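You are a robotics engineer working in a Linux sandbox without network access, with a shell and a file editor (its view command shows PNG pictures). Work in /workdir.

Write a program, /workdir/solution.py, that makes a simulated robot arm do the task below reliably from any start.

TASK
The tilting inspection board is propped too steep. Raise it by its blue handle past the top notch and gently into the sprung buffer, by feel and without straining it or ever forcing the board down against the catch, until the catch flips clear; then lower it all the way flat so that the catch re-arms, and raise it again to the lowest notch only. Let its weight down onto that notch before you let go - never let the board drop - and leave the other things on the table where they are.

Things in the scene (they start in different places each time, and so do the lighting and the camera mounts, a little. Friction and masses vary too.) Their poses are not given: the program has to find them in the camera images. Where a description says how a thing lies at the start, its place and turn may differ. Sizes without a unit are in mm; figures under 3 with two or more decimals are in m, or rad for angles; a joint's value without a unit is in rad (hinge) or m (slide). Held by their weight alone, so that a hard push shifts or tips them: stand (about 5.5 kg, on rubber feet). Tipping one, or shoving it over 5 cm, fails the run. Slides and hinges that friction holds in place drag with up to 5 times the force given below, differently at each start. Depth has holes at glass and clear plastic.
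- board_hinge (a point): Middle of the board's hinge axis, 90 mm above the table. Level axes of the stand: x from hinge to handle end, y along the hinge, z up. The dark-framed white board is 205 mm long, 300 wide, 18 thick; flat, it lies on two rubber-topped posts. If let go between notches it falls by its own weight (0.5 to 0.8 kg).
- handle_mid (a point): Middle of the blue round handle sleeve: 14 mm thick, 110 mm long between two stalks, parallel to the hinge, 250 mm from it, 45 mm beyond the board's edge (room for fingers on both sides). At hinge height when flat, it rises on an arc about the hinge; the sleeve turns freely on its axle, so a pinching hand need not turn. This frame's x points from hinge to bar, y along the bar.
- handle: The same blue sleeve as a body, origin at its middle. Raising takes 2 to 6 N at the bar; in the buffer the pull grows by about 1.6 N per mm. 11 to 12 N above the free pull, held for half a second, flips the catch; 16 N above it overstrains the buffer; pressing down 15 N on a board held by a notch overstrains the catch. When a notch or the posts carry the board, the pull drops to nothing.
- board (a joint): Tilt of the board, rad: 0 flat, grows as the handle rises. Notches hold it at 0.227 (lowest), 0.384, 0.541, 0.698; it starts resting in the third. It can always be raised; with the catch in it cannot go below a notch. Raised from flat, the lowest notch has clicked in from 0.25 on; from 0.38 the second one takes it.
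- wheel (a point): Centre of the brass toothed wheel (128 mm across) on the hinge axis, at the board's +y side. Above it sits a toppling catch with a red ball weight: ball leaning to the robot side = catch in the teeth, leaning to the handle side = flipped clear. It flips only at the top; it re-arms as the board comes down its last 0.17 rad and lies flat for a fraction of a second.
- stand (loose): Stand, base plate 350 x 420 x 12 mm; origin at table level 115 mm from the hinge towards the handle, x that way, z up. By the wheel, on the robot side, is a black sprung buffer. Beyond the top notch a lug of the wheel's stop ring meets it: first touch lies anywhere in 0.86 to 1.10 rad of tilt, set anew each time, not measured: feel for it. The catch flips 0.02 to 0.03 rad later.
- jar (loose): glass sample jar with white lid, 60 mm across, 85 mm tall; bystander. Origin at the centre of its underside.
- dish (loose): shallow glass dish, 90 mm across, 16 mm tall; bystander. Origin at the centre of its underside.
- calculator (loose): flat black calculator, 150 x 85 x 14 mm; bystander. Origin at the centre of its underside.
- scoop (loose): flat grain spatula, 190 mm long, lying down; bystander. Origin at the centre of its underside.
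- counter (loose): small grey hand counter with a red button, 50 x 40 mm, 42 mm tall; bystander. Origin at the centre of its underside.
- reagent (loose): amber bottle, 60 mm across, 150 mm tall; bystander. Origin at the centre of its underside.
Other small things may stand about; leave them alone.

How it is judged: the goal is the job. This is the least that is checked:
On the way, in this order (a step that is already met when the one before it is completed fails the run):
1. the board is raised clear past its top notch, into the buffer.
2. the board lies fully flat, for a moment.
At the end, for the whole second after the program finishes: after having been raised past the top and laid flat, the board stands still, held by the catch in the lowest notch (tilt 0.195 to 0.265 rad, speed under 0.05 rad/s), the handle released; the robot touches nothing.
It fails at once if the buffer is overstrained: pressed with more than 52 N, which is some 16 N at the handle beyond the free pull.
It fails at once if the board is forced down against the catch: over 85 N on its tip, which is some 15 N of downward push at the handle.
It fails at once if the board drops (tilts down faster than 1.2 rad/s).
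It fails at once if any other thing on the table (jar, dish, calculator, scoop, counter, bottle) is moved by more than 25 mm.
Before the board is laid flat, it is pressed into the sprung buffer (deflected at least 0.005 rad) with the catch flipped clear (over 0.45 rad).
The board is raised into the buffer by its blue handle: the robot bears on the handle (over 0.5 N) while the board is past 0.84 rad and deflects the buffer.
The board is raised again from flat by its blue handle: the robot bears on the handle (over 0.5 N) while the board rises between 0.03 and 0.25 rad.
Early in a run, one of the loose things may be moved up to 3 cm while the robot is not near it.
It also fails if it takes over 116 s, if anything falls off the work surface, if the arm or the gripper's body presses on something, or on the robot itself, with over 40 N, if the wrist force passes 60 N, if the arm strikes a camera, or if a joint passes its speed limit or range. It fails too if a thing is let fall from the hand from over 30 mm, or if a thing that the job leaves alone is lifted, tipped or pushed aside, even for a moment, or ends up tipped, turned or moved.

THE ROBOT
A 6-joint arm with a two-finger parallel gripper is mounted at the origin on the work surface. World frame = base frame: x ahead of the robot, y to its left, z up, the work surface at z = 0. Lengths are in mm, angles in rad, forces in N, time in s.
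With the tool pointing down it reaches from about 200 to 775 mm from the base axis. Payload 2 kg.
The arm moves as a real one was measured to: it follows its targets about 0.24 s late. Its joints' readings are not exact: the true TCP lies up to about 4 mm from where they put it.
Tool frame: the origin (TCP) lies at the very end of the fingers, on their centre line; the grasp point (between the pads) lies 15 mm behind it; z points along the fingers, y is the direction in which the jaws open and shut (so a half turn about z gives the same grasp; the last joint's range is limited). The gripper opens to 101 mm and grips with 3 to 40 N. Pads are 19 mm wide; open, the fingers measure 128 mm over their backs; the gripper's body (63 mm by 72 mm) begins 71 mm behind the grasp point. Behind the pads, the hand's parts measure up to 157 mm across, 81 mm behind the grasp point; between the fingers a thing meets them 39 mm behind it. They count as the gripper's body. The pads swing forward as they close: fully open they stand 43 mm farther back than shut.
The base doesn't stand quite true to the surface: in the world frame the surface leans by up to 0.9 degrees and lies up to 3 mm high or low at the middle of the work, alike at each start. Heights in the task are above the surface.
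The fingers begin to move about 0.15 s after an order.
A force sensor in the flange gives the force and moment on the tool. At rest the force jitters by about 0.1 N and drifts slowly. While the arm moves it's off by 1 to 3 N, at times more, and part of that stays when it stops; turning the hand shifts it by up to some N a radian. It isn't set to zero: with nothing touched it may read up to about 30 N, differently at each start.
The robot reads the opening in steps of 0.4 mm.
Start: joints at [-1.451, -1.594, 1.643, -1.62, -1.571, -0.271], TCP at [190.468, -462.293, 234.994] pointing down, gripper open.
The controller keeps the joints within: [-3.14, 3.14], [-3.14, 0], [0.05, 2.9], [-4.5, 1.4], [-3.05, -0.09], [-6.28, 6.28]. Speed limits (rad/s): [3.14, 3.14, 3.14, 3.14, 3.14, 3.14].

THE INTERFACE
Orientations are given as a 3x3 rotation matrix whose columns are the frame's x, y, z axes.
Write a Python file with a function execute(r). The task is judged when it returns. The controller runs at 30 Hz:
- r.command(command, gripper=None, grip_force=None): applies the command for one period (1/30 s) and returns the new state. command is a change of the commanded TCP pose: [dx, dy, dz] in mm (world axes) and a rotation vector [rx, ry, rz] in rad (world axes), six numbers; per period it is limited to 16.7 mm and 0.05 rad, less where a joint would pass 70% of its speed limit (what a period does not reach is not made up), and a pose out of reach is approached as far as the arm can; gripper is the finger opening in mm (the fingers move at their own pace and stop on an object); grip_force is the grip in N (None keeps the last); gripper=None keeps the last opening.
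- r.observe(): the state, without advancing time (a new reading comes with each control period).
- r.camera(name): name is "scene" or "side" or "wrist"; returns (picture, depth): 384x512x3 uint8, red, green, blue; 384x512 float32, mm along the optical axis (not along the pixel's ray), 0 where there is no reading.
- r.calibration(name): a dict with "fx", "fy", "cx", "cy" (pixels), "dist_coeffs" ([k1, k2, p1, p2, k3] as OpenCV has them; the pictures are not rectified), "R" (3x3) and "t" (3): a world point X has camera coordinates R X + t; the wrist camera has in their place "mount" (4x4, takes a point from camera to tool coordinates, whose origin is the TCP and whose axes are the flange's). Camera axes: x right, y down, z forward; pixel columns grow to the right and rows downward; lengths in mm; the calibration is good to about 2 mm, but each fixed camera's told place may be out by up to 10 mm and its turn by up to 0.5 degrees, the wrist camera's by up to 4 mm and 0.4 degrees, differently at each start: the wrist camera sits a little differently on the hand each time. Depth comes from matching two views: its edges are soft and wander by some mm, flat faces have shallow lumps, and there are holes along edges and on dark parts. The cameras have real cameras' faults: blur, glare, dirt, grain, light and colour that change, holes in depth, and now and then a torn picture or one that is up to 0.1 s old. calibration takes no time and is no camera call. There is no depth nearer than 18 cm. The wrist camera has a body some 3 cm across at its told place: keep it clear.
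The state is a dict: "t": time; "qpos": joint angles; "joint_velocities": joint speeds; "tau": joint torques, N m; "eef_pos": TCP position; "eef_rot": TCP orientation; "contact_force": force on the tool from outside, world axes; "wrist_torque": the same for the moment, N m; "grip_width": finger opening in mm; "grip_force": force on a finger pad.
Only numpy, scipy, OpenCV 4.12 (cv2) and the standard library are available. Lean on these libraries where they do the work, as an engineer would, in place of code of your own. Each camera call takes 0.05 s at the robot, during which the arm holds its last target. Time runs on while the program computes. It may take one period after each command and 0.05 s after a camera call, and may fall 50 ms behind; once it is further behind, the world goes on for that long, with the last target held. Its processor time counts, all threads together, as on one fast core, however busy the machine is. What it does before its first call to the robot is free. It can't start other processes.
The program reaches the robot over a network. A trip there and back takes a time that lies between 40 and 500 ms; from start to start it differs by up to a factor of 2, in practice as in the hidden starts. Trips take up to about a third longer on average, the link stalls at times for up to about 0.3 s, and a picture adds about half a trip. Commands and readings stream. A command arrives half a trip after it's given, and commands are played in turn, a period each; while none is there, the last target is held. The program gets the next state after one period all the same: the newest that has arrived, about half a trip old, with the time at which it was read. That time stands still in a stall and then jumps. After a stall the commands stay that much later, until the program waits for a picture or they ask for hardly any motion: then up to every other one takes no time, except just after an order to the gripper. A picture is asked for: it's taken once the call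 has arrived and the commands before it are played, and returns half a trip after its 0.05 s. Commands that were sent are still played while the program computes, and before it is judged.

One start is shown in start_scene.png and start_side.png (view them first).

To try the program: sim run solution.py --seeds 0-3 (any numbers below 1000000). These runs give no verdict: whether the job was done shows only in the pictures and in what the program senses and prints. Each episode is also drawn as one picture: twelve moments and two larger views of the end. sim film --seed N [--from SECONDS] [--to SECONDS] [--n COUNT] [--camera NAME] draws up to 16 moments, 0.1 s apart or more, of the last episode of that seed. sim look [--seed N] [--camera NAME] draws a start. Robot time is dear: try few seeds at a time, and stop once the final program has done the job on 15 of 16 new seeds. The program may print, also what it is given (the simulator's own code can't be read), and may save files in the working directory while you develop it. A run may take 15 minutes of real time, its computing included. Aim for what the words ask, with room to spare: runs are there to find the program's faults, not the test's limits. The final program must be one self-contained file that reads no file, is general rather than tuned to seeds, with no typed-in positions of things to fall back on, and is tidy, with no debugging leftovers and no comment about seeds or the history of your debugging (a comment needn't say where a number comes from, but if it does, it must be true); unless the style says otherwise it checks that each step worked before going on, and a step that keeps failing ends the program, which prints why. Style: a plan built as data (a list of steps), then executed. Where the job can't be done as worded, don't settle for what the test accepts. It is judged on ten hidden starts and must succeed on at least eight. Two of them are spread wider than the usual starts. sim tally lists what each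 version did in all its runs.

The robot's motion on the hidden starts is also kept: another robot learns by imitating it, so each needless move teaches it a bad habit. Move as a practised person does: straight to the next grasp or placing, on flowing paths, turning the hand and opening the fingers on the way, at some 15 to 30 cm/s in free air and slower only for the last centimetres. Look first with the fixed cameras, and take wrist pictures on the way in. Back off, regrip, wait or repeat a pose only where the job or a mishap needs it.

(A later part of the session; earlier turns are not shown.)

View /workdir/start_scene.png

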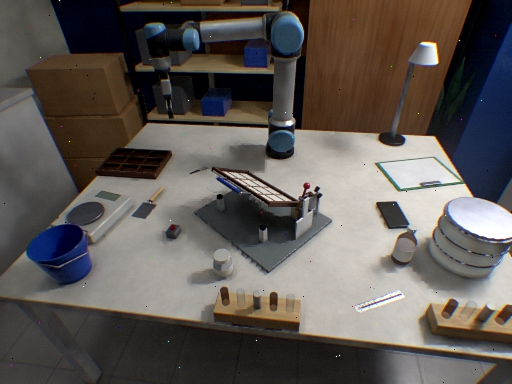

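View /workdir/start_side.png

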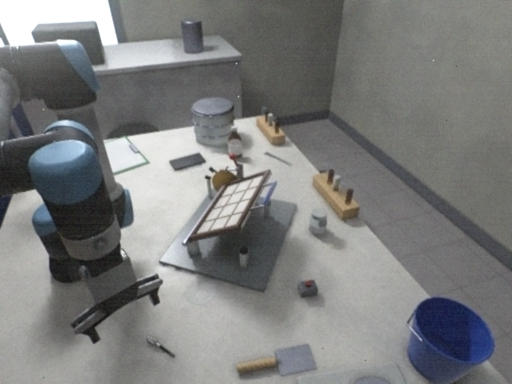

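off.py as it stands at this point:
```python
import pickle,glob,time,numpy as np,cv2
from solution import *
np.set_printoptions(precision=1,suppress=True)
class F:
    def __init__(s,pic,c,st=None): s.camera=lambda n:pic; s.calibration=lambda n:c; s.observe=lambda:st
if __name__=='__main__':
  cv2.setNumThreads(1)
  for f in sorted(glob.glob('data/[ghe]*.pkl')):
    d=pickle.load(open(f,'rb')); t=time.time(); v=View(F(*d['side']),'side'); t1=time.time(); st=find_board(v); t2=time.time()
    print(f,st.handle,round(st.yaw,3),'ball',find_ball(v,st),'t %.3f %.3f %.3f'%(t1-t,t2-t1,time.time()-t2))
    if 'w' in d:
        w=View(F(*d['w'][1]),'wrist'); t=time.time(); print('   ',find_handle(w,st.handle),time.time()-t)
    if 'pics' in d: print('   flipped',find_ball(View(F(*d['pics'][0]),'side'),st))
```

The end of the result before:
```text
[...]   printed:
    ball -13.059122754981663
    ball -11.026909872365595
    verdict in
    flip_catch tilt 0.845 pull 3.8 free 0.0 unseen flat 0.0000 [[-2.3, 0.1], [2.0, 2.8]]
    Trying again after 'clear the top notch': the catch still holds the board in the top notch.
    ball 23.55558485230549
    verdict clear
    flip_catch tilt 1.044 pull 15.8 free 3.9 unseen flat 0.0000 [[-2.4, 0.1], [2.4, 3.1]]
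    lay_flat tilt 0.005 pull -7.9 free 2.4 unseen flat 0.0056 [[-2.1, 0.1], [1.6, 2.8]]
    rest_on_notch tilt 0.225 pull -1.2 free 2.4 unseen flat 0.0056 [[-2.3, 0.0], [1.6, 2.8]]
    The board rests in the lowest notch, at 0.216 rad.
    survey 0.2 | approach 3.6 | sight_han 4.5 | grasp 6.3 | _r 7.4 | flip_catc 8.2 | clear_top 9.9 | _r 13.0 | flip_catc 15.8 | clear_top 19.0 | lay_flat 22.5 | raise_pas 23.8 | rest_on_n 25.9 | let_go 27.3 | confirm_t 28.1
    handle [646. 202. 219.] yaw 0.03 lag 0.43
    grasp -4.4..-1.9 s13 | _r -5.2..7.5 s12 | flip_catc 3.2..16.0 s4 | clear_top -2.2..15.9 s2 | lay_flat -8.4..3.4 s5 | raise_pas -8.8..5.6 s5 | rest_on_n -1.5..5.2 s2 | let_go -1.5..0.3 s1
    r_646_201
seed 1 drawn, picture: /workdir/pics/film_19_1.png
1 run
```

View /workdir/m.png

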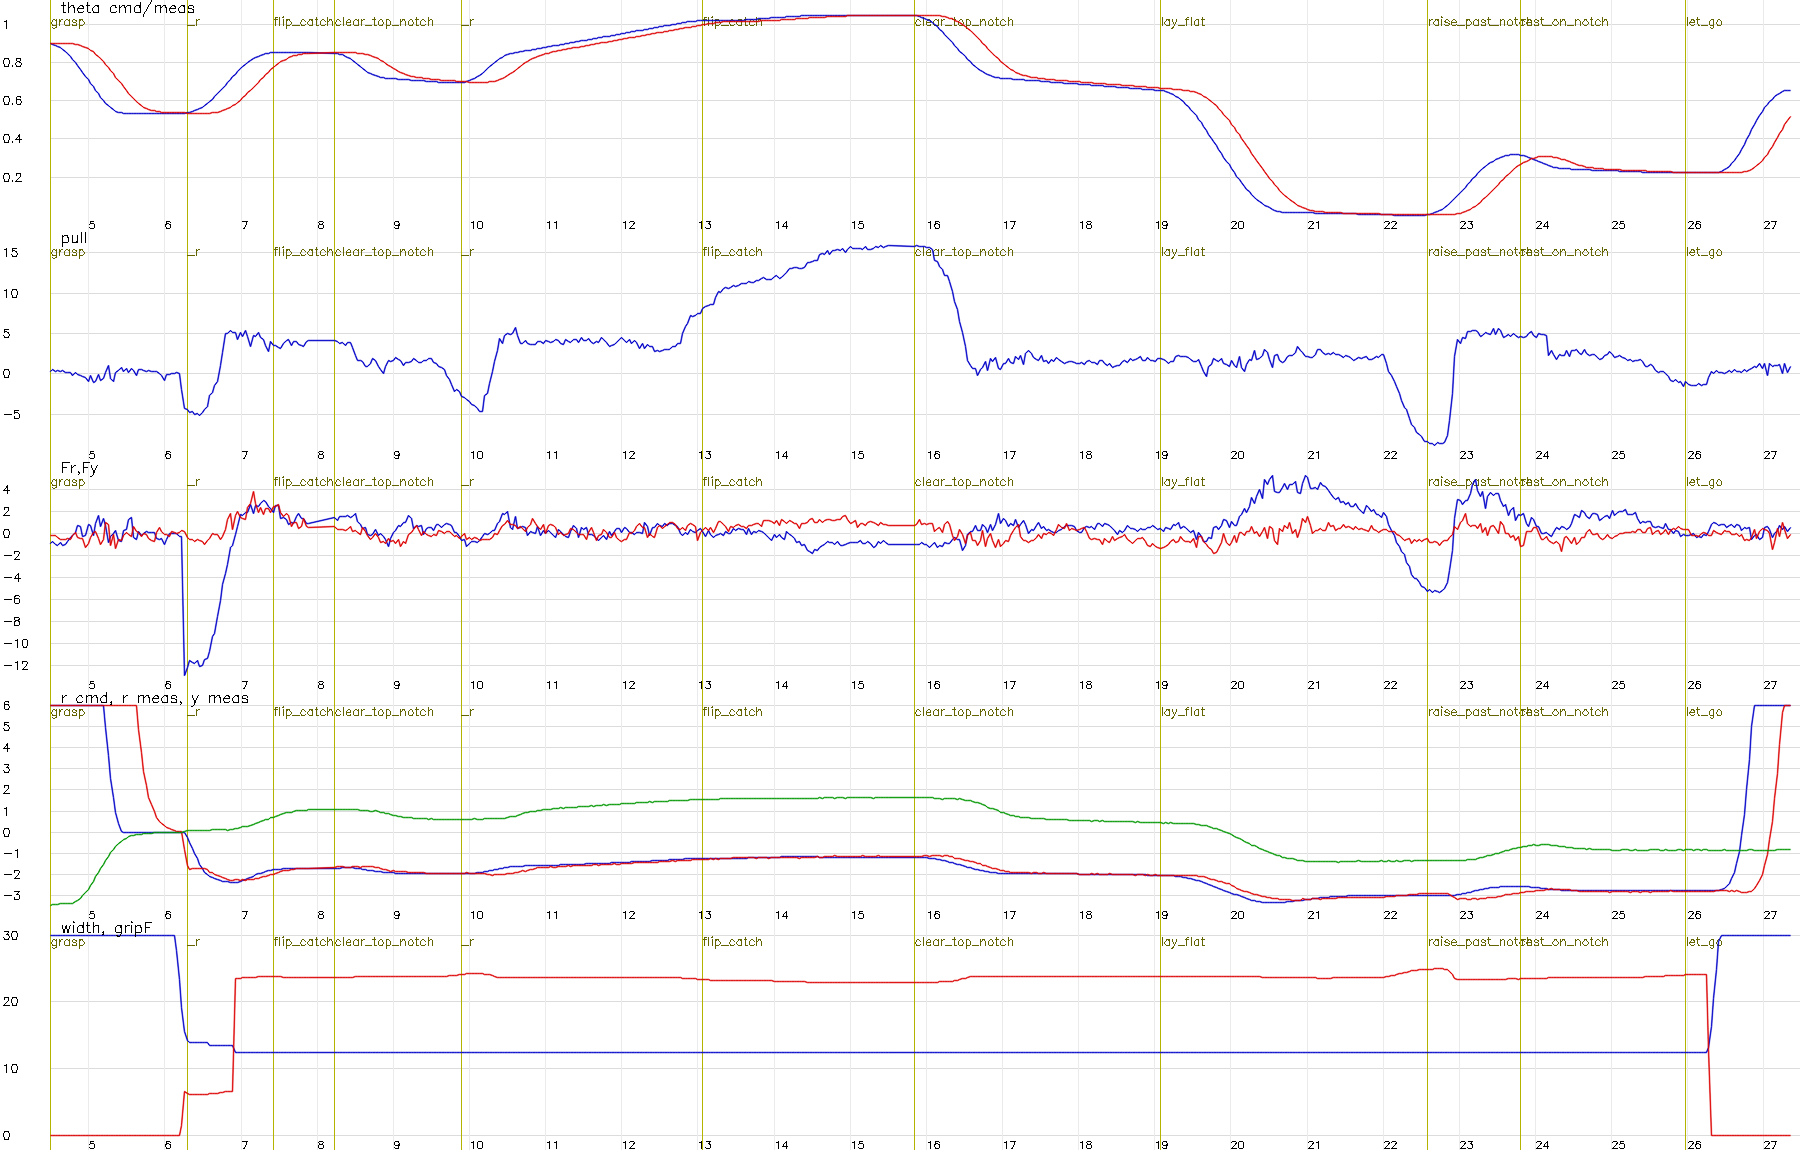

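```bash
cd /workdir; sed -n '1,60p;200,480p' solution.py; awk 'length>120' solution.py
```

```text
"""Reset the tilting inspection board to its lowest notch.

The side camera finds the board, the wrist camera its handle. The hand pinches the
handle and, without turning, carries it along its arc about the hinge. The buffer, the
posts and the notch are each found by feel. Units: mm, rad, N, s.
"""
from collections import namedtuple

import cv2
import numpy as np
from scipy.spatial.transform import Rotation

DT = 1 / 30
UP = np.array([0.0, 0.0, 1.0])

# The stand.
HINGE_HEIGHT = 90.0
RADIUS = 250.0                  # hinge to handle
SLEEVE_RADIUS = 7.0
LOW_NOTCH, TOP_NOTCH = 0.227, 0.698
CLICK_TILT = 0.25               # from here on the lowest notch has clicked in
START_TILT = 0.535              # third notch, less the sag under the board's weight
BALL = np.array([40.0, 180.0, 120.0])   # middle of the red ball's travel, from the hinge
BALL_FLIP = 28.0                # a ball that moved this far towards the handle has toppled

# The hand.
GRASP_DEPTH = 15.0              # grasp point behind the TCP
HAND_PITCH = 0.2                # the fingers lean away from the board
OPENING = 40.0                  # fits between the handle and the board's edge
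LIGHT_GRIP = 7.0                # closing off centre must not push the board onto the catch
FIRM_GRIP = 20.0
STANDOFF = 100.0                # from here the wrist camera sees the whole sleeve
ARM_STIFFNESS = 12.0            # N/mm, commanded pose to read pose
GRIP_STIFFNESS = 17.0           # N/mm, read pose to handle
FORCE_LIMIT = 40.0

TRIES = 3

# A contact to feel for, between the tilts `start` and `end`. The command never leads the
# hand by more than would load a spring of `stiffness` (N/mm) with `most`, and stops when
# `enough` is felt. The free pull is taken from at least `gap` behind the hand.
Contact = namedtuple("Contact", "start end stiffness most enough gap")
BUFFER = Contact(0.85, 1.17, 1.6, 12.5, 3.5, 8.0)
BUFFER_FULL = BUFFER._replace(most=13.0, enough=11.0)
TOP_CATCH = Contact(TOP_NOTCH + 0.02, TOP_NOTCH - 0.03, 2.0, 7.0, 3.5, 3.0)
POSTS = Contact(0.016, -0.04, 10.0, 12.0, 2.5, 1.5)
LOW_CATCH = Contact(LOW_NOTCH + 0.012, LOW_NOTCH - 0.035, 2.0, 4.2, 2.0, 2.5)


class StepFailed(Exception):
    """The step did not work and may be tried again."""


class Unsafe(Exception):
    """Going on could do damage."""


# ---------------------------------------------------------------- geometry

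class Stand:
    across = np.array([along[1], -along[0]])
    width = np.ptp(np.percentile(outline @ across, [2, 98]))
    if not 8 < width < 19:
        raise StepFailed(f"the blue thing is {width:.0f} mm wide, unlike the handle")
    ends = np.percentile((outline - middle) @ along, [0.5, 99.5])
    return np.append(middle + ends.mean() * along, height), np.arctan2(across[1], across[0]), np.ptp(ends)


def find_ball(view, stand):
    """Place of the catch's red ball along the stand's x, or None if it can't be seen."""
    middle = stand.hinge + stand.axes @ BALL
    row, col = view.pixel(middle)
    window = np.s_[max(row - 25, 0):row + 25, max(col - 25, 0):col + 25]
    x, _, z = np.moveaxis((view.on_plane(view.rays[window], middle, stand.y) - middle) @ stand.axes, -1, 0)
    grey = np.median(view.colour[::8, ::8].reshape(-1, 3), axis=0) + 1
    red, green, blue = cv2.split(cv2.GaussianBlur(view.colour[window], (0, 0), 0.8) * (grey.mean() / grey))
    # Crimson scores; the brown frame and the brass wheel have more green than blue and don't.
    redness = (red - green - np.maximum(green - blue, 0)) / (red + green + 30)
    background = view.valid[window] & (np.abs((view.points[window] - middle) @ stand.y) > 90)
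    redness[(np.abs(x) > 50) | (np.abs(z) > 24) | background] = 0
    if redness.max() < 0.025:
        return None
    ball = best_blob(redness > 0.55 * redness.max(), redness == redness.max())
    if ball.sum() < 4 or np.ptp(x[ball]) > 35:
        return None
    return np.average(x[ball], weights=redness[ball])


# ---------------------------------------------------------------- motion

class Arm:
    """Streams absolute targets to the robot."""

    def __init__(self, robot):
        self.robot = robot
        self.state = robot.observe()
        self.target = np.array(self.state["eef_pos"])
        self.turn = np.array(self.state["eef_rot"])
        self.lag = 0.6          # from giving a command to reading its effect; see move()
        self.grip_order = {}

    def grip(self, opening, force=None):
        """An order to the fingers; it goes out with the next command."""
        self.grip_order = {"gripper": opening, "grip_force": force}

    def send(self, target, rotation=(0.0, 0.0, 0.0)):
        self.state = self.robot.command(np.concatenate([target - self.target, rotation]), **self.grip_order)
        self.target, self.grip_order = target, {}

    def wait_for(self, condition, seconds):
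        for _ in range(round(seconds / DT)):
            if condition(self.state):
                return True
            self.send(self.target)
        return False

    def settle(self, within=1.5):
        self.state = self.robot.observe()
        if not self.wait_for(lambda s: np.linalg.norm(s["eef_pos"] - self.target) < within, 3):
            raise Unsafe("the arm does not reach its target")

    def move(self, goal, turn, speed, via=None):
        """Free motion along a curve bent towards `via`, turning on the way. Measures the lag."""
        start = self.target
        via = (start + goal) / 2 if via is None else via
        u = np.linspace(0, 1, 100)[:, None]
        curve = (1 - u) ** 2 * start + 2 * u * (1 - u) * via + u ** 2 * goal
        arc = np.append(0, np.cumsum(np.linalg.norm(np.diff(curve, axis=0), axis=1)))
        rotation = Rotation.from_matrix(turn @ self.turn.T).as_rotvec()
        length = max(arc[-1], 300 * np.linalg.norm(rotation))
        sent, lags, before = [], [], 0.0
        for done in ramp(length, speed, 500):
            share = done / length
            sent.append([np.interp(share * arc[-1], arc, axis) for axis in curve.T])
            self.send(np.array(sent[-1]), rotation * (share - before))
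            before = share
            reached = np.linalg.norm(np.array(sent) - self.state["eef_pos"], axis=1).argmin()
            if reached > 5:
                lags.append((len(sent) - reached) * DT)
        self.turn = turn
        if len(lags) > 20:
            self.lag = np.percentile(lags, 25)


class Swing:
    """Carries the pinched handle along its arc.

    The true arc differs a little from the seen one. A Kalman filter learns the difference,
    outwards and along the bar, as a line in the tilt, from the forces across the arc.
    """

    def __init__(self, arm, stand, zero):
        self.arm, self.stand, self.zero = arm, stand, zero
        self.tilt = START_TILT                      # as commanded
        self.firm = False
        self.offset = np.zeros(2)
        self.line = np.zeros((2, 2))
        self.covariance = np.diag([2.0, 4.0]) ** 2
        self.readings = []                          # (tilt, pull, direction of travel)
        self.free_pull = None
        self.time = None
        self.read(learn=True)

    def read(self, learn):
        state = self.arm.state
        if state["t"] == self.time:
            return
        self.time = state["t"]
        force = state["contact_force"] - self.zero
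        if np.linalg.norm(force) > FORCE_LIMIT:
            raise Unsafe(f"{np.linalg.norm(force):.0f} N on the hand")
        if state["grip_width"] < SLEEVE_RADIUS:
            raise Unsafe("the handle has slipped from the fingers")
        tilt, offset = self.stand.locate(state["eef_pos"])
        direction = np.sign(tilt - self.readings[-1][0]) if self.readings else 0
        self.readings.append((tilt, -force @ self.stand.radial(tilt + np.pi / 2), direction))
        if learn:
            relaxed = offset + np.array([force @ self.stand.radial(tilt), force @ self.stand.y]) / GRIP_STIFFNESS
            h = np.array([1, tilt - START_TILT])
            self.covariance += np.diag([0.03, 0.03]) ** 2
            gain = self.covariance @ h / (h @ self.covariance @ h + 0.6 ** 2)
            self.line += np.outer(gain, relaxed - h @ self.line)
            self.covariance -= np.outer(gain, h @ self.covariance)

    def step(self, tilt, learn=True):
        self.tilt = tilt
        if not self.firm and tilt > START_TILT + 0.12:      # by now the board has left its notch
            self.firm = True
            self.arm.grip(0, FIRM_GRIP)
        self.offset += np.clip(0.3 * (np.array([1, tilt - START_TILT]) @ self.line - self.offset), -0.25, 0.25)
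        self.arm.send(self.stand.tcp(tilt, self.offset))
        self.read(learn)

    def felt(self):
        """Tilt and pull, averaged over the latest readings."""
        return np.mean(self.readings[-3:], axis=0)[:2]

    def hold(self, seconds):
        for _ in range(round(seconds / DT)):
            self.step(self.tilt, learn=False)

    def go(self, goal, speed, last=0.0):
        """Swing to a tilt over a stretch that is known to be free."""
        start = self.tilt
        self.readings = self.readings[-3:]
        for done in ramp(abs(goal - start) * RADIUS, speed, 250, last):
            self.step(start + np.sign(goal - start) * done / RADIUS)

    def reach(self, contact, speed):
        """Swing up to where a contact may be and feel on for it. Returns its tilt or None."""
        self.go(contact.start, speed, last=contact.most / contact.stiffness / self.arm.lag)
        self.free_pull = None
        return self.feel(contact)

    def feel(self, contact, keep_free_pull=False):
        """Creep on until the contact is felt. Returns its tilt, or None if there is none."""
        direction = np.sign(contact.end - contact.start)
        for _ in range(round(20 / DT)):
            tilt, pull = self.felt()
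            if not keep_free_pull:
                tilts, pulls, directions = np.transpose(self.readings)
                behind = direction * (tilt - tilts) * RADIUS - contact.gap
                free = pulls[(directions == direction) & (behind > 0) & (behind < 20)]
                if len(free) >= 4 and direction * (tilt - contact.start) > -0.01:
                    self.free_pull = np.median(free)
            load = 0.0 if self.free_pull is None else max(direction * (pull - self.free_pull), 0.0)
            if load >= contact.enough:
                return tilt
            if direction * (tilt - contact.end) > 0:
                return None
            lead = (contact.most - load) / contact.stiffness
            front = max(direction * self.readings[-1][0], direction * contact.start)
            room = (front - direction * self.tilt) * RADIUS + 1.1 * lead + max(direction * pull, 0) / ARM_STIFFNESS
            self.step(self.tilt + direction * np.clip(room, 0, lead / self.arm.lag * DT) / RADIUS)
        raise Unsafe("the board does not move")

    def set_down(self, contact, highest, speed, hold):
        """Lower the board until a support has its weight. Returns the tilt of touch, or None.

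        A touch above the tilt `highest`, or one that fades, may be the sensor's drift and
        is tested with a little more force.
        """
        touch = self.reach(contact, speed)
        for _ in range(TRIES):
            if touch is None:
                return None
            self.hold(hold)
            tilt, pull = self.felt()
            if self.free_pull - pull > (contact.enough if tilt < highest else 5.0):
                return touch
            contact = contact._replace(most=contact.most + 1.5, enough=contact.enough + 1.5)
            touch = self.feel(contact, keep_free_pull=True)
        raise Unsafe("the board finds no firm support")


# ---------------------------------------------------------------- the steps

class Job:
    """The steps of the plan. Each one checks its own result."""

    def __init__(self, robot):
        self.robot = robot
        self.arm = Arm(robot)
        self.stand = self.swing = None
        self.ball_armed = None      # the ball's place with the catch in the teeth
        self.catch = "unseen"       # as last seen: "in", "clear" or "unseen"
        self.catch_held = False     # it was felt to hold after a press
        self.flat = 0.0             # the tilt at which the posts were felt

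    def survey(self):
        self.stand = find_board(View(self.robot, "side"))

    def approach(self, speed):
        arm, stand = self.arm, self.stand
        goal = stand.handle - STANDOFF * stand.fingers
        via = arm.target + 0.6 * (goal - arm.target)
        via[2] = goal[2] + 0.08 * np.linalg.norm(goal - arm.target)
        arm.grip(OPENING)
        arm.move(goal, stand.hand, speed, via)

    def sight_handle(self):
        side = View(self.robot, "side")
        self.arm.settle()
        handle, yaw, length = find_handle(View(self.robot, "wrist"), self.stand.handle)
        if abs(yaw - self.stand.yaw) > 0.35 or length > 125:
            raise StepFailed("the blue thing does not lie as the handle should")
        self.stand = Stand(handle, yaw)
        if length < 85:
            raise StepFailed("the handle is partly hidden")
        self.ball_armed = find_ball(side, self.stand)

    def grasp(self, speed):
        arm, stand = self.arm, self.stand
        goal = stand.tcp(START_TILT)
        arm.move(goal, stand.hand, speed, via=goal - 0.7 * STANDOFF * stand.fingers)
        arm.settle(within=10)       # the rest is covered before the fingers get there
        arm.grip(0, LIGHT_GRIP)
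        unloaded = [arm.state["contact_force"]]

        def closed(state):
            if state["grip_width"] > 26:
                unloaded.append(state["contact_force"])
            return state["grip_width"] < 26 and state["grip_force"] > LIGHT_GRIP / 3

        if not arm.wait_for(closed, 3) or arm.state["grip_width"] < 10:
            self.let_go(speed)
            raise StepFailed("the fingers did not close on the handle")
        self.swing = Swing(arm, stand, np.median(unloaded[-6:], axis=0))

    def raise_to_buffer(self, speed):
        if self.swing.reach(BUFFER, speed) is None:
            raise Unsafe("no buffer was felt")

    def flip_catch(self, hold):
        """The first press mostly topples the catch; where it has not, press with the full force."""
        self.swing.hold(hold)
        if self.catch_held or self.look_at_catch() == "in":
            if self.swing.feel(BUFFER_FULL, keep_free_pull=True) is None:
                raise Unsafe("the buffer gives way without pushing back")
            self.swing.hold(hold + 0.3)
            self.look_at_catch()

    def look_at_catch(self):
        self.catch = "unseen"
        if self.ball_armed is not None:
            ball = find_ball(View(self.robot, "side"), self.stand)
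            if ball is not None and ball - self.ball_armed < 1.8 * BALL_FLIP:
                self.catch = "clear" if ball - self.ball_armed > BALL_FLIP else "in"
        return self.catch

    def clear_top_notch(self, speed):
        """Unless the catch was seen clear, feel past the top notch before going down at speed."""
        if self.catch != "clear" and self.swing.reach(TOP_CATCH, speed) is not None:
            self.catch_held = True
            raise StepFailed("the catch still holds the board in the top notch")

    def lay_flat(self, speed, hold):
        touch = self.swing.set_down(POSTS, POSTS.start / 2, speed, hold)
        if touch is None:
            raise Unsafe("the posts were not felt")
        self.flat = touch
```

```bash
cd /workdir; cat solution.py wrap.py > dev.py; sim run dev.py --seeds 100-107 | grep -v drawn
```

```text
seed 100: ran (23.85 s, 0.21 s of it while the program computed)
  peaks (forces smoothed over 0.04 s; joint_speed as a share of its limit): {'wrist_N': 12.32, 'joint_speed': 0.4}
  printed:
    ball -20.357408972381872
    ball None
    flip_catch tilt 1.084 pull 12.7 free 5.4 unseen flat 0.0000 [[1.3, 0.0], [-1.5, 2.2]]
    lay_flat tilt 0.005 pull -9.6 free 2.3 unseen flat 0.0066 [[1.2, 0.1], [-0.9, 1.8]]
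    rest_on_notch tilt 0.223 pull -1.5 free 2.3 unseen flat 0.0066 [[1.3, -0.1], [-0.9, 1.7]]
    The board rests in the lowest notch, at 0.216 rad.
    survey 0.3 | approach 2.5 | sight_han 3.3 | grasp 5.0 | raise_to_ 9.3 | flip_catc 10.1 | clear_top 13.3 | lay_flat 16.7 | raise_pas 18.0 | rest_on_n 20.2 | let_go 21.6 | confirm_t 22.4
    handle [ 566. -201.  220.] yaw -0.66 lag 0.40
    grasp 0.0..2.4 s12 | raise_to_ 1.3..10.5 s7 | flip_catc 10.4..12.9 s3 | clear_top -1.2..13.0 s3 | lay_flat -9.9..3.4 s6 | raise_pas -10.4..7.7 s6 | rest_on_n -1.6..7.1 s3 | let_go -1.5..0.4 s2
    r_566_-200
seed 101: ran (20.47 s, 0.19 s of it while the program computed)
  peaks (forces smoothed over 0.04 s; joint_speed as a share of its limit): {'wrist_N': 11.48, 'joint_speed': 0.26}
  printed:
    ball -15.86272381387316
    ball 16.368180090484863
    flip_catch tilt 0.966 pull 9.9 free 3.2 clear flat 0.0000 [[0.7, -0.0], [-0.8, 2.8]]
    lay_flat tilt 0.003 pull -9.5 free 0.5 clear flat 0.0041 [[0.6, 0.1], [-0.5, 2.6]]
    rest_on_notch tilt 0.219 pull -3.3 free 0.2 clear flat 0.0041 [[0.7, -0.0], [-0.5, 2.5]]
    The board rests in the lowest notch, at 0.216 rad.
    survey 0.3 | approach 3.1 | sight_han 4.0 | grasp 5.8 | raise_to_ 8.6 | flip_catc 9.3 | clear_top 9.3 | lay_flat 13.4 | raise_pas 14.6 | rest_on_n 16.9 | let_go 18.3 | confirm_t 19.1
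    handle [679. -36. 222.] yaw -0.14 lag 0.40
    grasp -0.3..2.3 s8 | raise_to_ -0.2..7.4 s4 | flip_catc 7.1..10.0 s1 | lay_flat -9.8..9.9 s6 | raise_pas -10.2..6.3 s7 | rest_on_n -3.6..4.3 s3 | let_go -4.3..-1.4 s2
    r_679_-36
seed 102: ran (24.29 s, 0.06 s of it while the program computed)
  peaks (forces smoothed over 0.04 s; joint_speed as a share of its limit): {'wrist_N': 12.87, 'joint_speed': 0.36}
  printed:
    ball -14.491821383454338
    ball None
    flip_catch tilt 1.090 pull 10.1 free 3.5 unseen flat 0.0000 [[0.8, 0.0], [-1.4, 2.4]]
    lay_flat tilt 0.004 pull -10.0 free 1.4 unseen flat 0.0048 [[0.7, 0.1], [-1.0, 2.0]]
    rest_on_notch tilt 0.220 pull -2.7 free 1.5 unseen flat 0.0048 [[0.8, -0.0], [-1.0, 2.0]]
    The board rests in the lowest notch, at 0.215 rad.
    survey 0.2 | approach 2.6 | sight_han 3.4 | grasp 5.3 | raise_to_ 9.6 | flip_catc 10.4 | clear_top 13.6 | lay_flat 17.1 | raise_pas 18.4 | rest_on_n 20.7 | let_go 22.1 | confirm_t 22.9
    handle [ 603. -127.  215.] yaw -0.57 lag 0.40
    grasp 0.4..0.5 s3 | raise_to_ 0.0..7.4 s4 | flip_catc 7.6..10.3 s2 | clear_top -1.5..10.9 s2 | lay_flat -10.2..2.4 s7 | raise_pas -10.9..6.1 s7 | rest_on_n -2.7..5.5 s3 | let_go -2.9..-0.2 s2
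    r_603_-127
seed 103: ran (26.43 s, 0.11 s of it while the program computed)
  peaks (forces smoothed over 0.04 s; joint_speed as a share of its limit): {'wrist_N': 16.29, 'joint_speed': 0.35}
  printed:
    ball -25.021221950431084
    ball -40.68473425288001
    ball None
    flip_catch tilt 1.080 pull 15.6 free 3.8 unseen flat 0.0000 [[2.5, 0.0], [-2.1, 4.2]]
    lay_flat tilt 0.005 pull -10.3 free 0.6 unseen flat 0.0057 [[2.6, 0.3], [-1.6, 3.2]]
    rest_on_notch tilt 0.221 pull -2.3 free 1.0 unseen flat 0.0057 [[2.9, -0.1], [-1.4, 3.1]]
    The board rests in the lowest notch, at 0.212 rad.
    survey 0.3 | approach 2.9 | sight_han 3.7 | grasp 5.4 | raise_to_ 9.2 | flip_catc 12.2 | clear_top 15.5 | lay_flat 19.2 | raise_pas 20.4 | rest_on_n 22.8 | let_go 24.2 | confirm_t 25.1
    handle [605. -72. 219.] yaw -0.49 lag 0.40
    grasp 3.2..3.2 s12 | raise_to_ 2.8..8.0 s12 | flip_catc 8.0..15.8 s4 | clear_top -2.4..16.1 s4 | lay_flat -10.8..1.4 s7 | raise_pas -12.5..7.0 s8 | rest_on_n -2.4..5.6 s4 | let_go -2.7..-0.0 s2
    r_605_-72
seed 104: ran (23.39 s, 0.11 s of it while the program computed)
  peaks (forces smoothed over 0.04 s; joint_speed as a share of its limit): {'wrist_N': 10.88, 'joint_speed': 0.22}
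  printed:
    ball -22.059858913759975
    ball 9.598115812412678
    flip_catch tilt 1.077 pull 11.6 free 4.6 clear flat 0.0000 [[-0.4, -0.0], [0.6, 3.0]]
    lay_flat tilt 0.003 pull -8.5 free 2.0 clear flat 0.0042 [[-0.4, 0.1], [0.5, 2.9]]
    rest_on_notch tilt 0.222 pull -0.8 free 2.3 clear flat 0.0042 [[-0.4, -0.0], [0.6, 2.8]]
    The board rests in the lowest notch, at 0.219 rad.
    survey 0.3 | approach 3.2 | sight_han 4.1 | grasp 6.0 | raise_to_ 10.6 | flip_catc 11.5 | clear_top 11.5 | lay_flat 15.9 | raise_pas 17.2 | rest_on_n 19.6 | let_go 21.1 | confirm_t 21.9
    handle [668.  -9. 220.] yaw 0.15 lag 0.47
    grasp -1.0..0.4 s2 | raise_to_ -1.9..9.0 s4 | flip_catc 8.8..11.9 s2 | lay_flat -8.6..12.2 s5 | raise_pas -9.2..7.7 s6 | rest_on_n -0.9..7.2 s3 | let_go -1.5..1.5 s1
    r_668_-8
seed 105: ran (25.44 s, 0.15 s of it while the program computed)
  peaks (forces smoothed over 0.04 s; joint_speed as a share of its limit): {'wrist_N': 12.53, 'joint_speed': 0.35}
  printed:
    ball -6.849610310638
    ball None
    flip_catch tilt 0.978 pull 9.9 free 3.4 unseen flat 0.0000 [[2.4, 0.0], [-5.9, 2.5]]
    lay_flat tilt -0.009 pull -9.2 free 2.7 unseen flat -0.0073 [[2.4, 0.1], [-5.3, 2.1]]
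    rest_on_notch tilt 0.204 pull -1.6 free 3.0 unseen flat -0.0073 [[2.7, -0.1], [-5.1, 2.0]]
    The board rests in the lowest notch, at 0.229 rad.
    survey 0.3 | approach 3.0 | sight_han 3.9 | grasp 5.6 | raise_to_ 8.7 | flip_catc 9.5 | clear_top 13.0 | lay_flat 17.8 | raise_pas 19.1 | rest_on_n 21.7 | let_go 23.1 | confirm_t 24.0
    handle [612. -46. 220.] yaw -0.56 lag 0.43
    raise_to_ 2.2..7.3 s12 | flip_catc 7.6..10.0 s3 | clear_top 0.2..10.3 s2 | lay_flat -9.7..4.5 s7 | raise_pas -10.4..6.2 s8 | rest_on_n -1.8..5.6 s3 | let_go -2.1..0.3 s2
    r_612_-46
seed 106: ran (23.69 s, 0.11 s of it while the program computed)
  peaks (forces smoothed over 0.04 s; joint_speed as a share of its limit): {'wrist_N': 10.32, 'joint_speed': 0.32}
  printed:
    ball -13.617250207780955
    ball 20.531656707037204
    flip_catch tilt 1.052 pull 10.6 free 4.3 clear flat 0.0000 [[0.4, 0.0], [-0.7, 3.3]]
    lay_flat tilt 0.004 pull -6.8 free 2.4 clear flat 0.0047 [[0.3, 0.2], [-0.6, 2.9]]
    rest_on_notch tilt 0.222 pull -1.0 free 2.2 clear flat 0.0047 [[0.4, -0.0], [-0.5, 2.8]]
    The board rests in the lowest notch, at 0.216 rad.
    survey 0.2 | approach 3.4 | sight_han 4.4 | grasp 6.1 | raise_to_ 11.1 | flip_catc 11.8 | clear_top 11.8 | lay_flat 16.3 | raise_pas 17.6 | rest_on_n 20.1 | let_go 21.6 | confirm_t 22.3
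    handle [585. 138. 219.] yaw -0.31 lag 0.57
    grasp -0.1..0.5 s2 | raise_to_ -0.2..8.1 s4 | flip_catc 8.1..10.7 s3 | lay_flat -7.1..11.1 s5 | raise_pas -7.7..7.2 s6 | rest_on_n -1.2..6.2 s2 | let_go -1.5..0.7 s1
    r_585_137
seed 107: ran (20.59 s, 0.12 s of it while the program computed)
  peaks (forces smoothed over 0.04 s; joint_speed as a share of its limit): {'wrist_N': 11.47, 'joint_speed': 0.28}
  printed:
    ball -21.749650504552804
    ball 11.94185037194029
    flip_catch tilt 1.001 pull 11.3 free 4.4 clear flat 0.0000 [[1.1, -0.0], [-1.2, 2.8]]
    lay_flat tilt 0.004 pull -8.9 free 1.6 clear flat 0.0049 [[0.9, 0.1], [-0.8, 2.6]]
    rest_on_notch tilt 0.220 pull -2.2 free 1.3 clear flat 0.0049 [[1.0, -0.1], [-0.7, 2.5]]
    The board rests in the lowest notch, at 0.215 rad.
    survey 0.3 | approach 2.8 | sight_han 3.6 | grasp 5.4 | raise_to_ 8.5 | flip_catc 9.3 | clear_top 9.3 | lay_flat 13.4 | raise_pas 14.6 | rest_on_n 17.0 | let_go 18.4 | confirm_t 19.2
    handle [ 657. -161.  218.] yaw -0.25 lag 0.40
    grasp -0.2..1.7 s12 | raise_to_ 1.0..8.8 s5 | flip_catc 8.4..11.5 s2 | lay_flat -9.4..11.9 s6 | raise_pas -9.9..7.0 s7 | rest_on_n -2.4..5.9 s3 | let_go -3.1..0.1 s2
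    r_657_-161
8 run
```

```bash
cd /workdir; python3 plot.py data/r_612_-46.pkl; cp m.png m2.png; cat > b.py <<'E'
from off import *
rows=[]
for n in ('566_-200','603_-127','605_-72','612_-46'):
    d=pickle.load(open(f'data/r_{n}.pkl','rb')); st=Stand(d['handle'],d['yaw']); row=[]
    for ph,nm,p,c,s in d['pics'][:4]:
        if nm=='side':
            v=View(F(p,c),nm); r,cc=v.pixel(st.hinge+st.axes@BALL); row.append(cv2.resize(p[0][r-48:r+48,cc-48:cc+48,::-1],(384,384),interpolation=cv2.INTER_CUBIC))
            if ph=='survey': s0=find_board(v); print(n,s0.handle-st.handle,s0.yaw-st.yaw)
        else: row.append(p[0][...,::-1])
    rows.append(np.hstack(row))
cv2.imwrite('m.png',np.vstack(rows))
E
python3 b.py
```

View /workdir/m.png

View /workdir/m2.png

```text
566_-200 [-12.7  -6.5  -2.8] -0.019844063403555712
603_-127 [ -5.3 -10.    2.2] -0.0008811840797668946
605_-72 [-16.    5.4  -2. ] -0.02102186212390955
612_-46 [  1.7 -12.   -2.4] -0.007607809071315641
```

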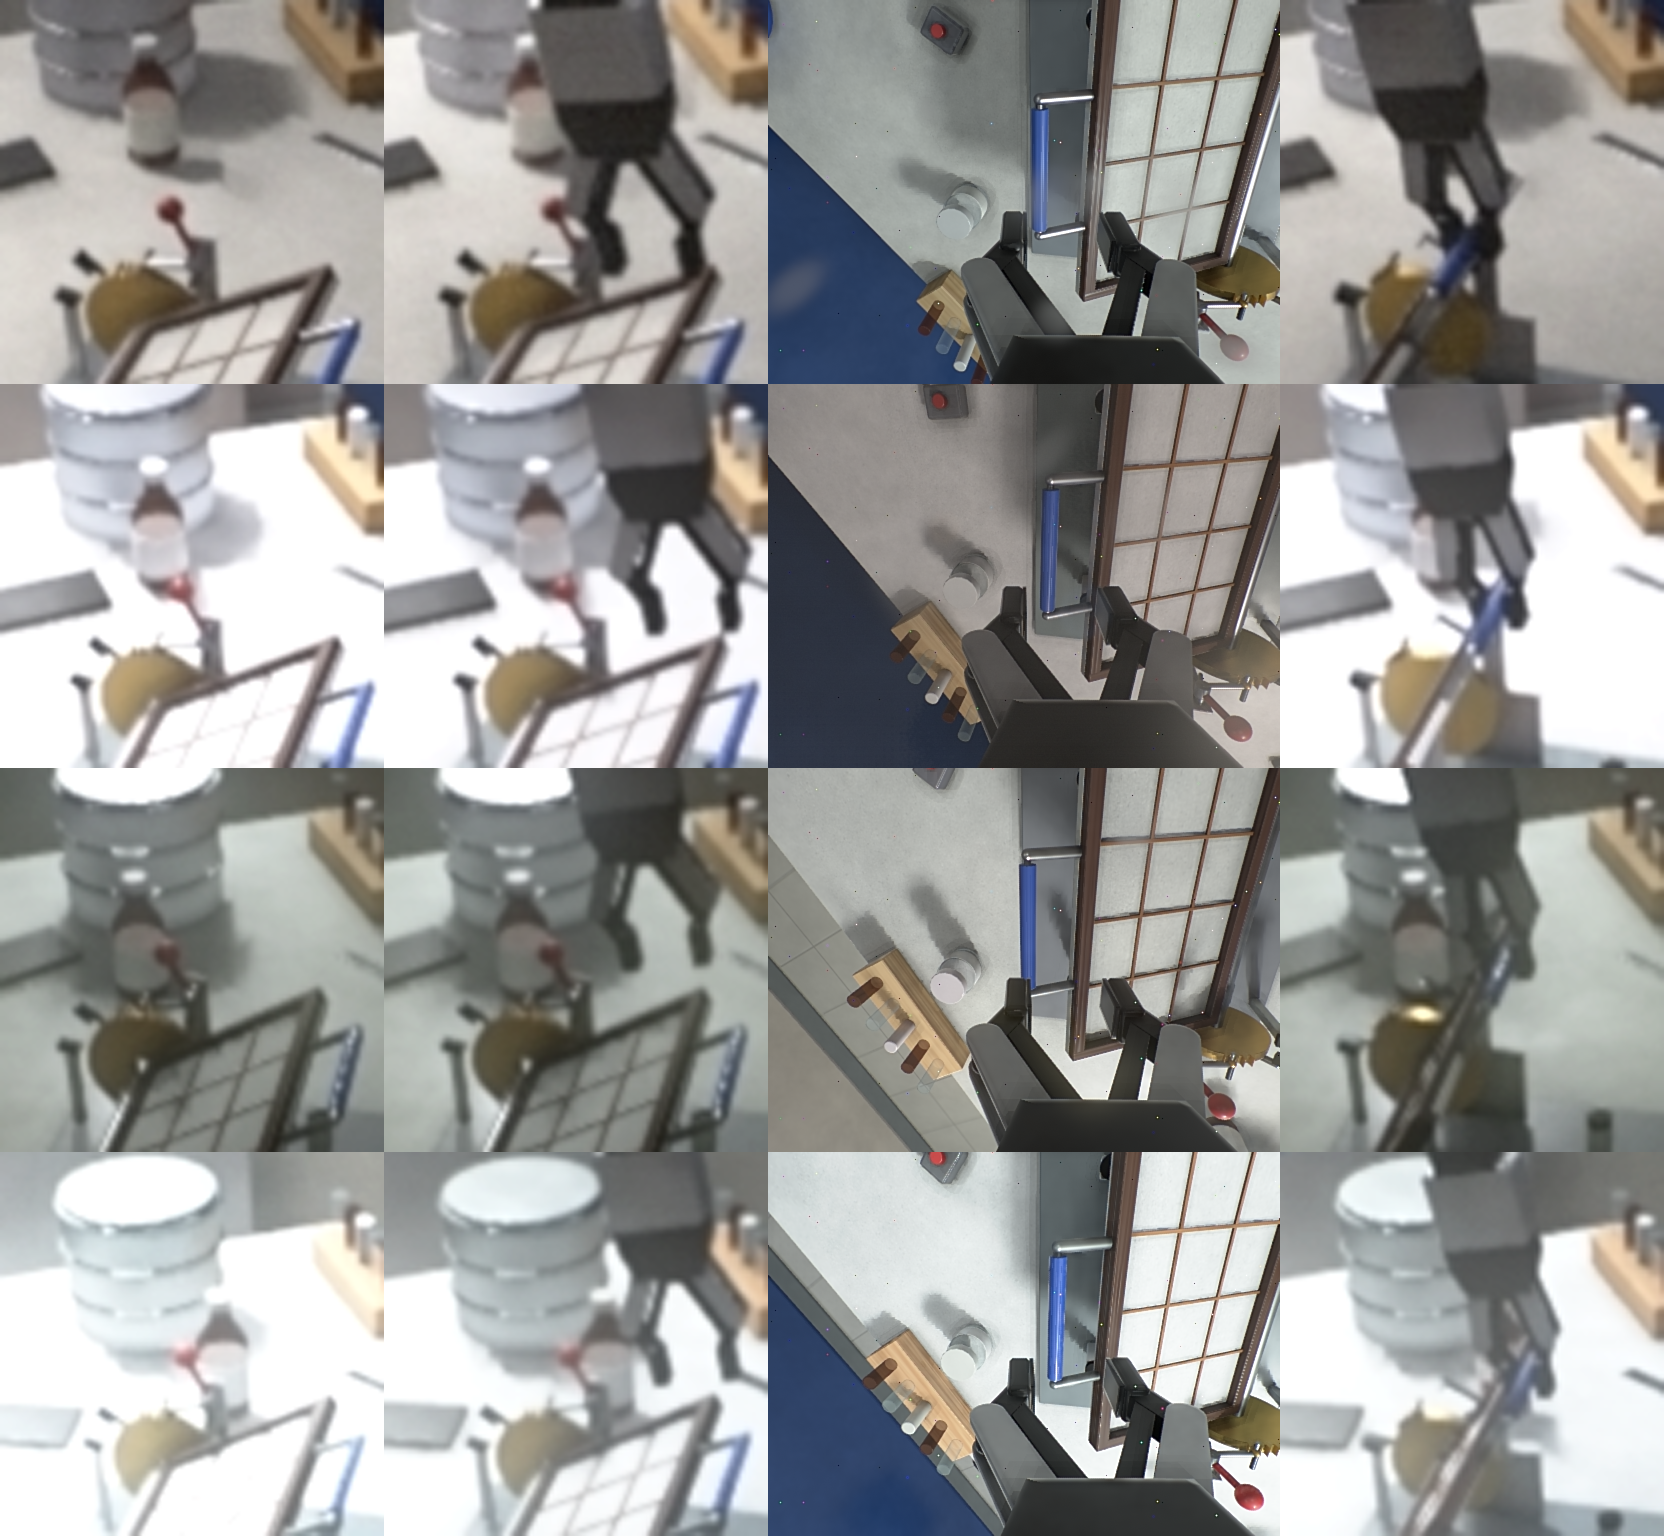

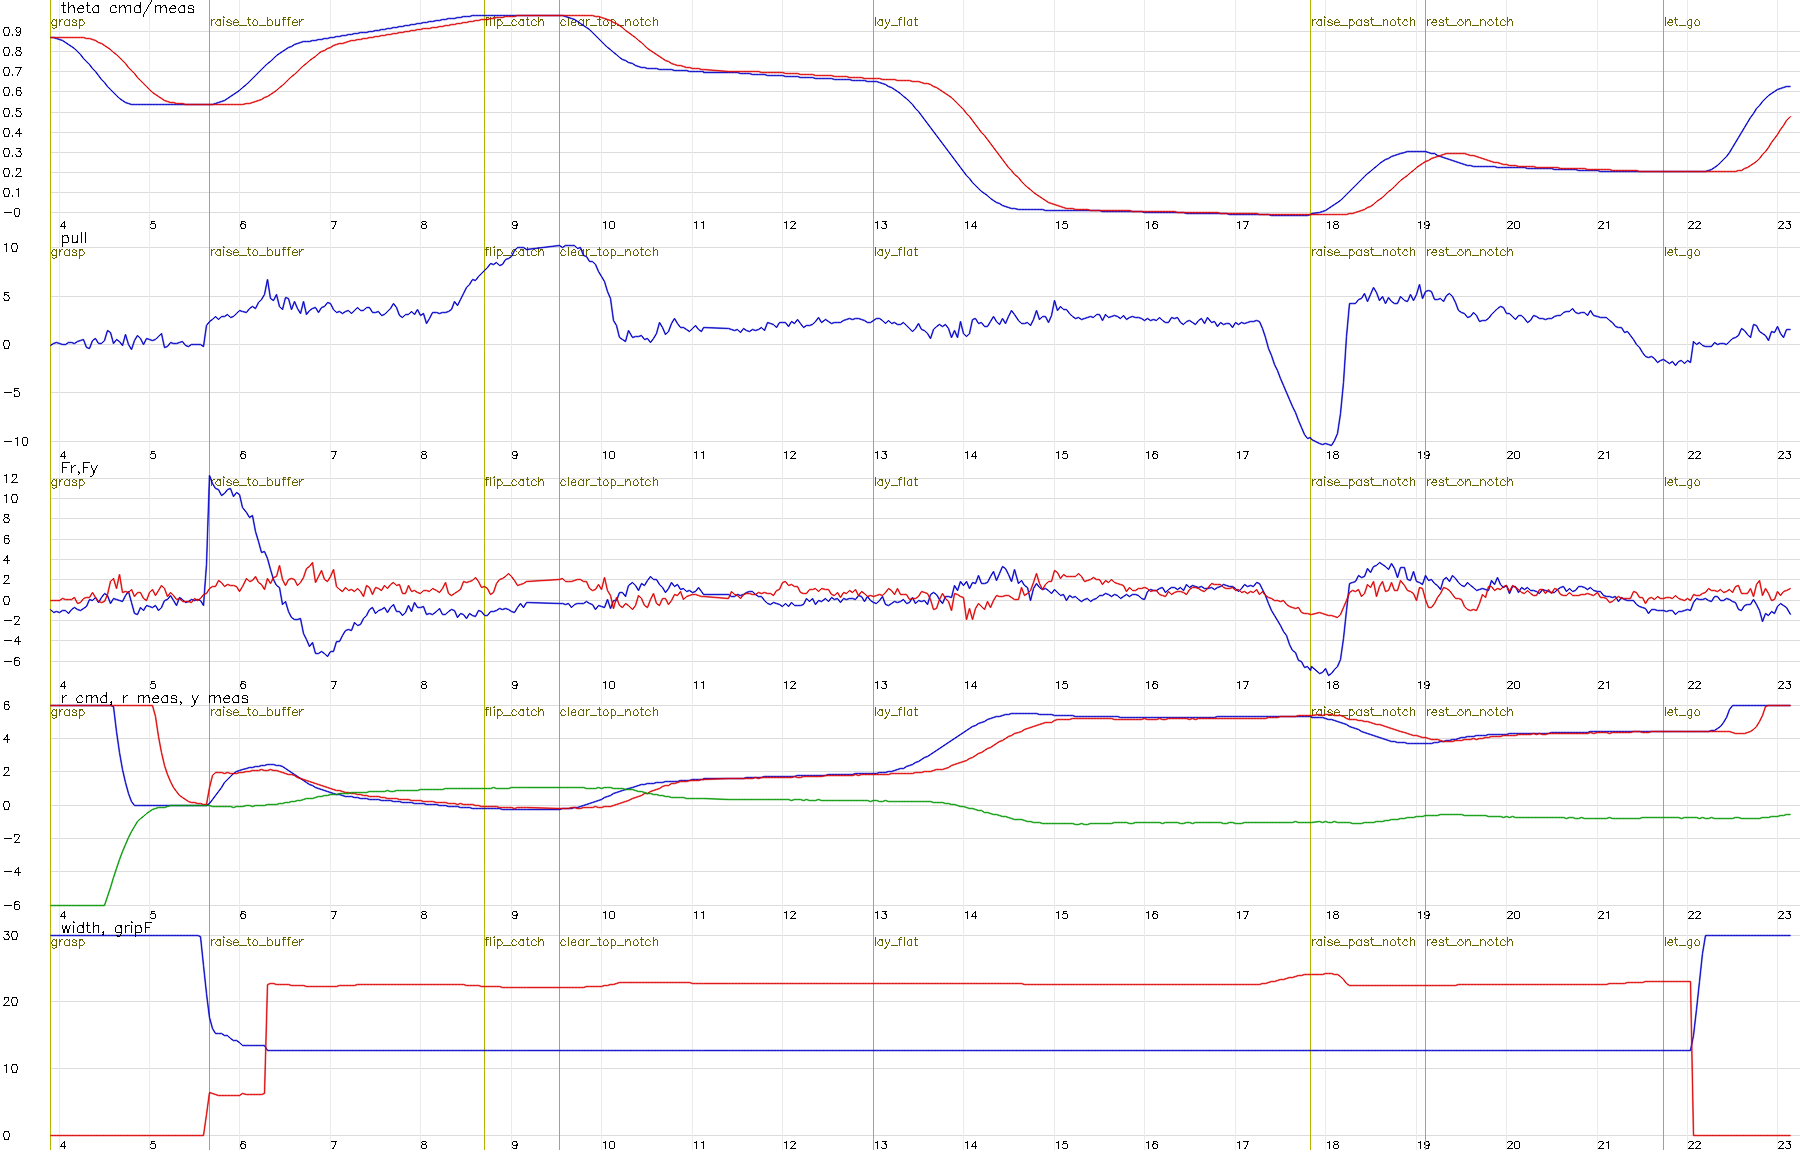

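```bash
cd /workdir; python3 - <<'E'
s=open('solution.py').read()
def rep(a,b):
    global s
    assert s.count(a)==1,(s.count(a),a); s=s.replace(a,b)
rep('''    x, _, z = np.moveaxis((view.on_plane(view.rays[window], middle, stand.y) - middle) @ stand.axes, -1, 0)
''','''    sight = (middle - view.origin) / np.linalg.norm(middle - view.origin)
    across = np.cross(sight, stand.x)
    foreshortening = np.linalg.norm(across)
    across /= foreshortening
    spots = view.on_plane(view.rays[window], middle, np.cross(across, stand.x)) - middle
    x = spots @ stand.x
''')
rep('''    background = view.valid[window] & (np.abs((view.points[window] - middle) @ stand.y) > 90)
    redness[(np.abs(x) > 50) | (np.abs(z) > 24) | background] = 0
''','''    off_range = view.valid[window] & (np.abs((view.points[window] - middle) @ sight) > 100)
    redness[(np.abs(x) > 20 + 30 / foreshortening) | (np.abs(spots @ across) > 24) | off_range] = 0
''')
rep('np.ptp(x[ball]) > 35:','np.ptp(x[ball]) * foreshortening > 35:')
rep('''def find_ball(view''','''def ball_camera(robot, stand):
    """The side camera, unless the hand would hide the ball from it with the board raised."""
    cal = robot.calibration("side")
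    ball = stand.hinge + stand.axes @ BALL
    sight = ball + np.asarray(cal["R"]).T @ cal["t"]
    clearance = np.linalg.norm(np.cross(stand.tcp(BUFFER.end) - ball, sight)) / np.linalg.norm(sight)
    return "side" if clearance > 50 else "scene"


def find_ball(view''')
rep('''        side = View(self.robot, "side")
''','''        self.ball_camera = ball_camera(self.robot, self.stand)
        overview = View(self.robot, self.ball_camera)
''')
rep('find_ball(side, self.stand)','find_ball(overview, self.stand)')
rep('find_ball(View(self.robot, "side"), self.stand)','find_ball(View(self.robot, self.ball_camera), self.stand)')
rep('ball is not None and ball - self.ball_armed < 1.8 * BALL_FLIP','ball is not None and -0.3 < (ball - self.ball_armed) / BALL_FLIP < 1.8')
rep('self.stand = self.swing = None','self.stand = self.swing = self.ball_camera = None')
open('solution.py','w').write(s)
E
cat > c.py <<'E'
from off import *
for f in sorted(glob.glob('data/r_*')):
    d=pickle.load(open(f,'rb')); st=Stand(d['handle'],d['yaw']); cal=d['pics'][0][3]
    ball = st.hinge + st.axes @ BALL; sight = ball + np.asarray(cal["R"]).T @ cal["t"]
    print(f,'%.2f'%st.yaw,['%.0f'%(np.cross(st.tcp(t) - ball, sight)@[0,0,1]/np.linalg.norm(sight[:2])) for t in (1.0,1.17)],'%.0f'%(np.linalg.norm(np.cross(st.tcp(1.17) - ball, sight)) / np.linalg.norm(sight)),[find_ball(View(F(p,c),n),st) for ph,n,p,c,s in d['pics'][1:] if n!='wrist'])
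for f in sorted(glob.glob('data/g*')):
    d=pickle.load(open(f,'rb')); st=find_board(View(F(*d['side']),'side')); print(find_ball(View(F(*d['scene']),'scene'),st))
E
python3 c.py
```

```text
data/r_566_-200.pkl -0.66 ['20', '-15'] 28 [np.float64(-15.894487457064473), None]
data/r_585_137.pkl -0.31 ['71', '33'] 34 [np.float64(-12.188366336430303), np.float64(21.197358741375364)]
data/r_603_-127.pkl -0.57 ['35', '-0'] 18 [np.float64(-12.187507449934358), None]
data/r_605_-72.pkl -0.49 ['50', '13'] 19 [np.float64(-25.67129416420367), np.float64(-42.48466061867139), None]
data/r_612_-46.pkl -0.56 ['38', '3'] 12 [np.float64(-5.413922106529148), None]
data/r_627_-120.pkl -0.15 ['109', '72'] 73 [np.float64(-12.877046920227386), np.float64(26.09948914341409)]
data/r_629_-79.pkl -0.22 ['95', '57'] 60 [np.float64(-9.606355307443868), np.float64(27.99568055615864)]
data/r_646_201.pkl 0.03 ['126', '89'] 90 [np.float64(-13.468369822403494), np.float64(-11.714006938418624), np.float64(22.722612963905853)]
data/r_657_-161.pkl -0.25 ['97', '59'] 62 [np.float64(-21.607356076408152), np.float64(11.916825503802967)]
data/r_668_-8.pkl 0.15 ['149', '113'] 113 [np.float64(-22.77254766484095), np.float64(8.77276076284264)]
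data/r_669_-68.pkl 0.24 ['159', '124'] 124 [np.float64(-18.18640736496152)]
data/r_679_-36.pkl -0.14 ['111', '73'] 73 [np.float64(-16.226023538636802), np.float64(15.872194264592075)]
data/r_680_-103.pkl -0.03 ['134', '97'] 97 [np.float64(-17.057827969560343), np.float64(16.065413752247302)]
-6.163544187408334
-21.743399262239883
-0.23870919329378157
9.751400887001225
-19.198614385052633
-5.094907585260794
```

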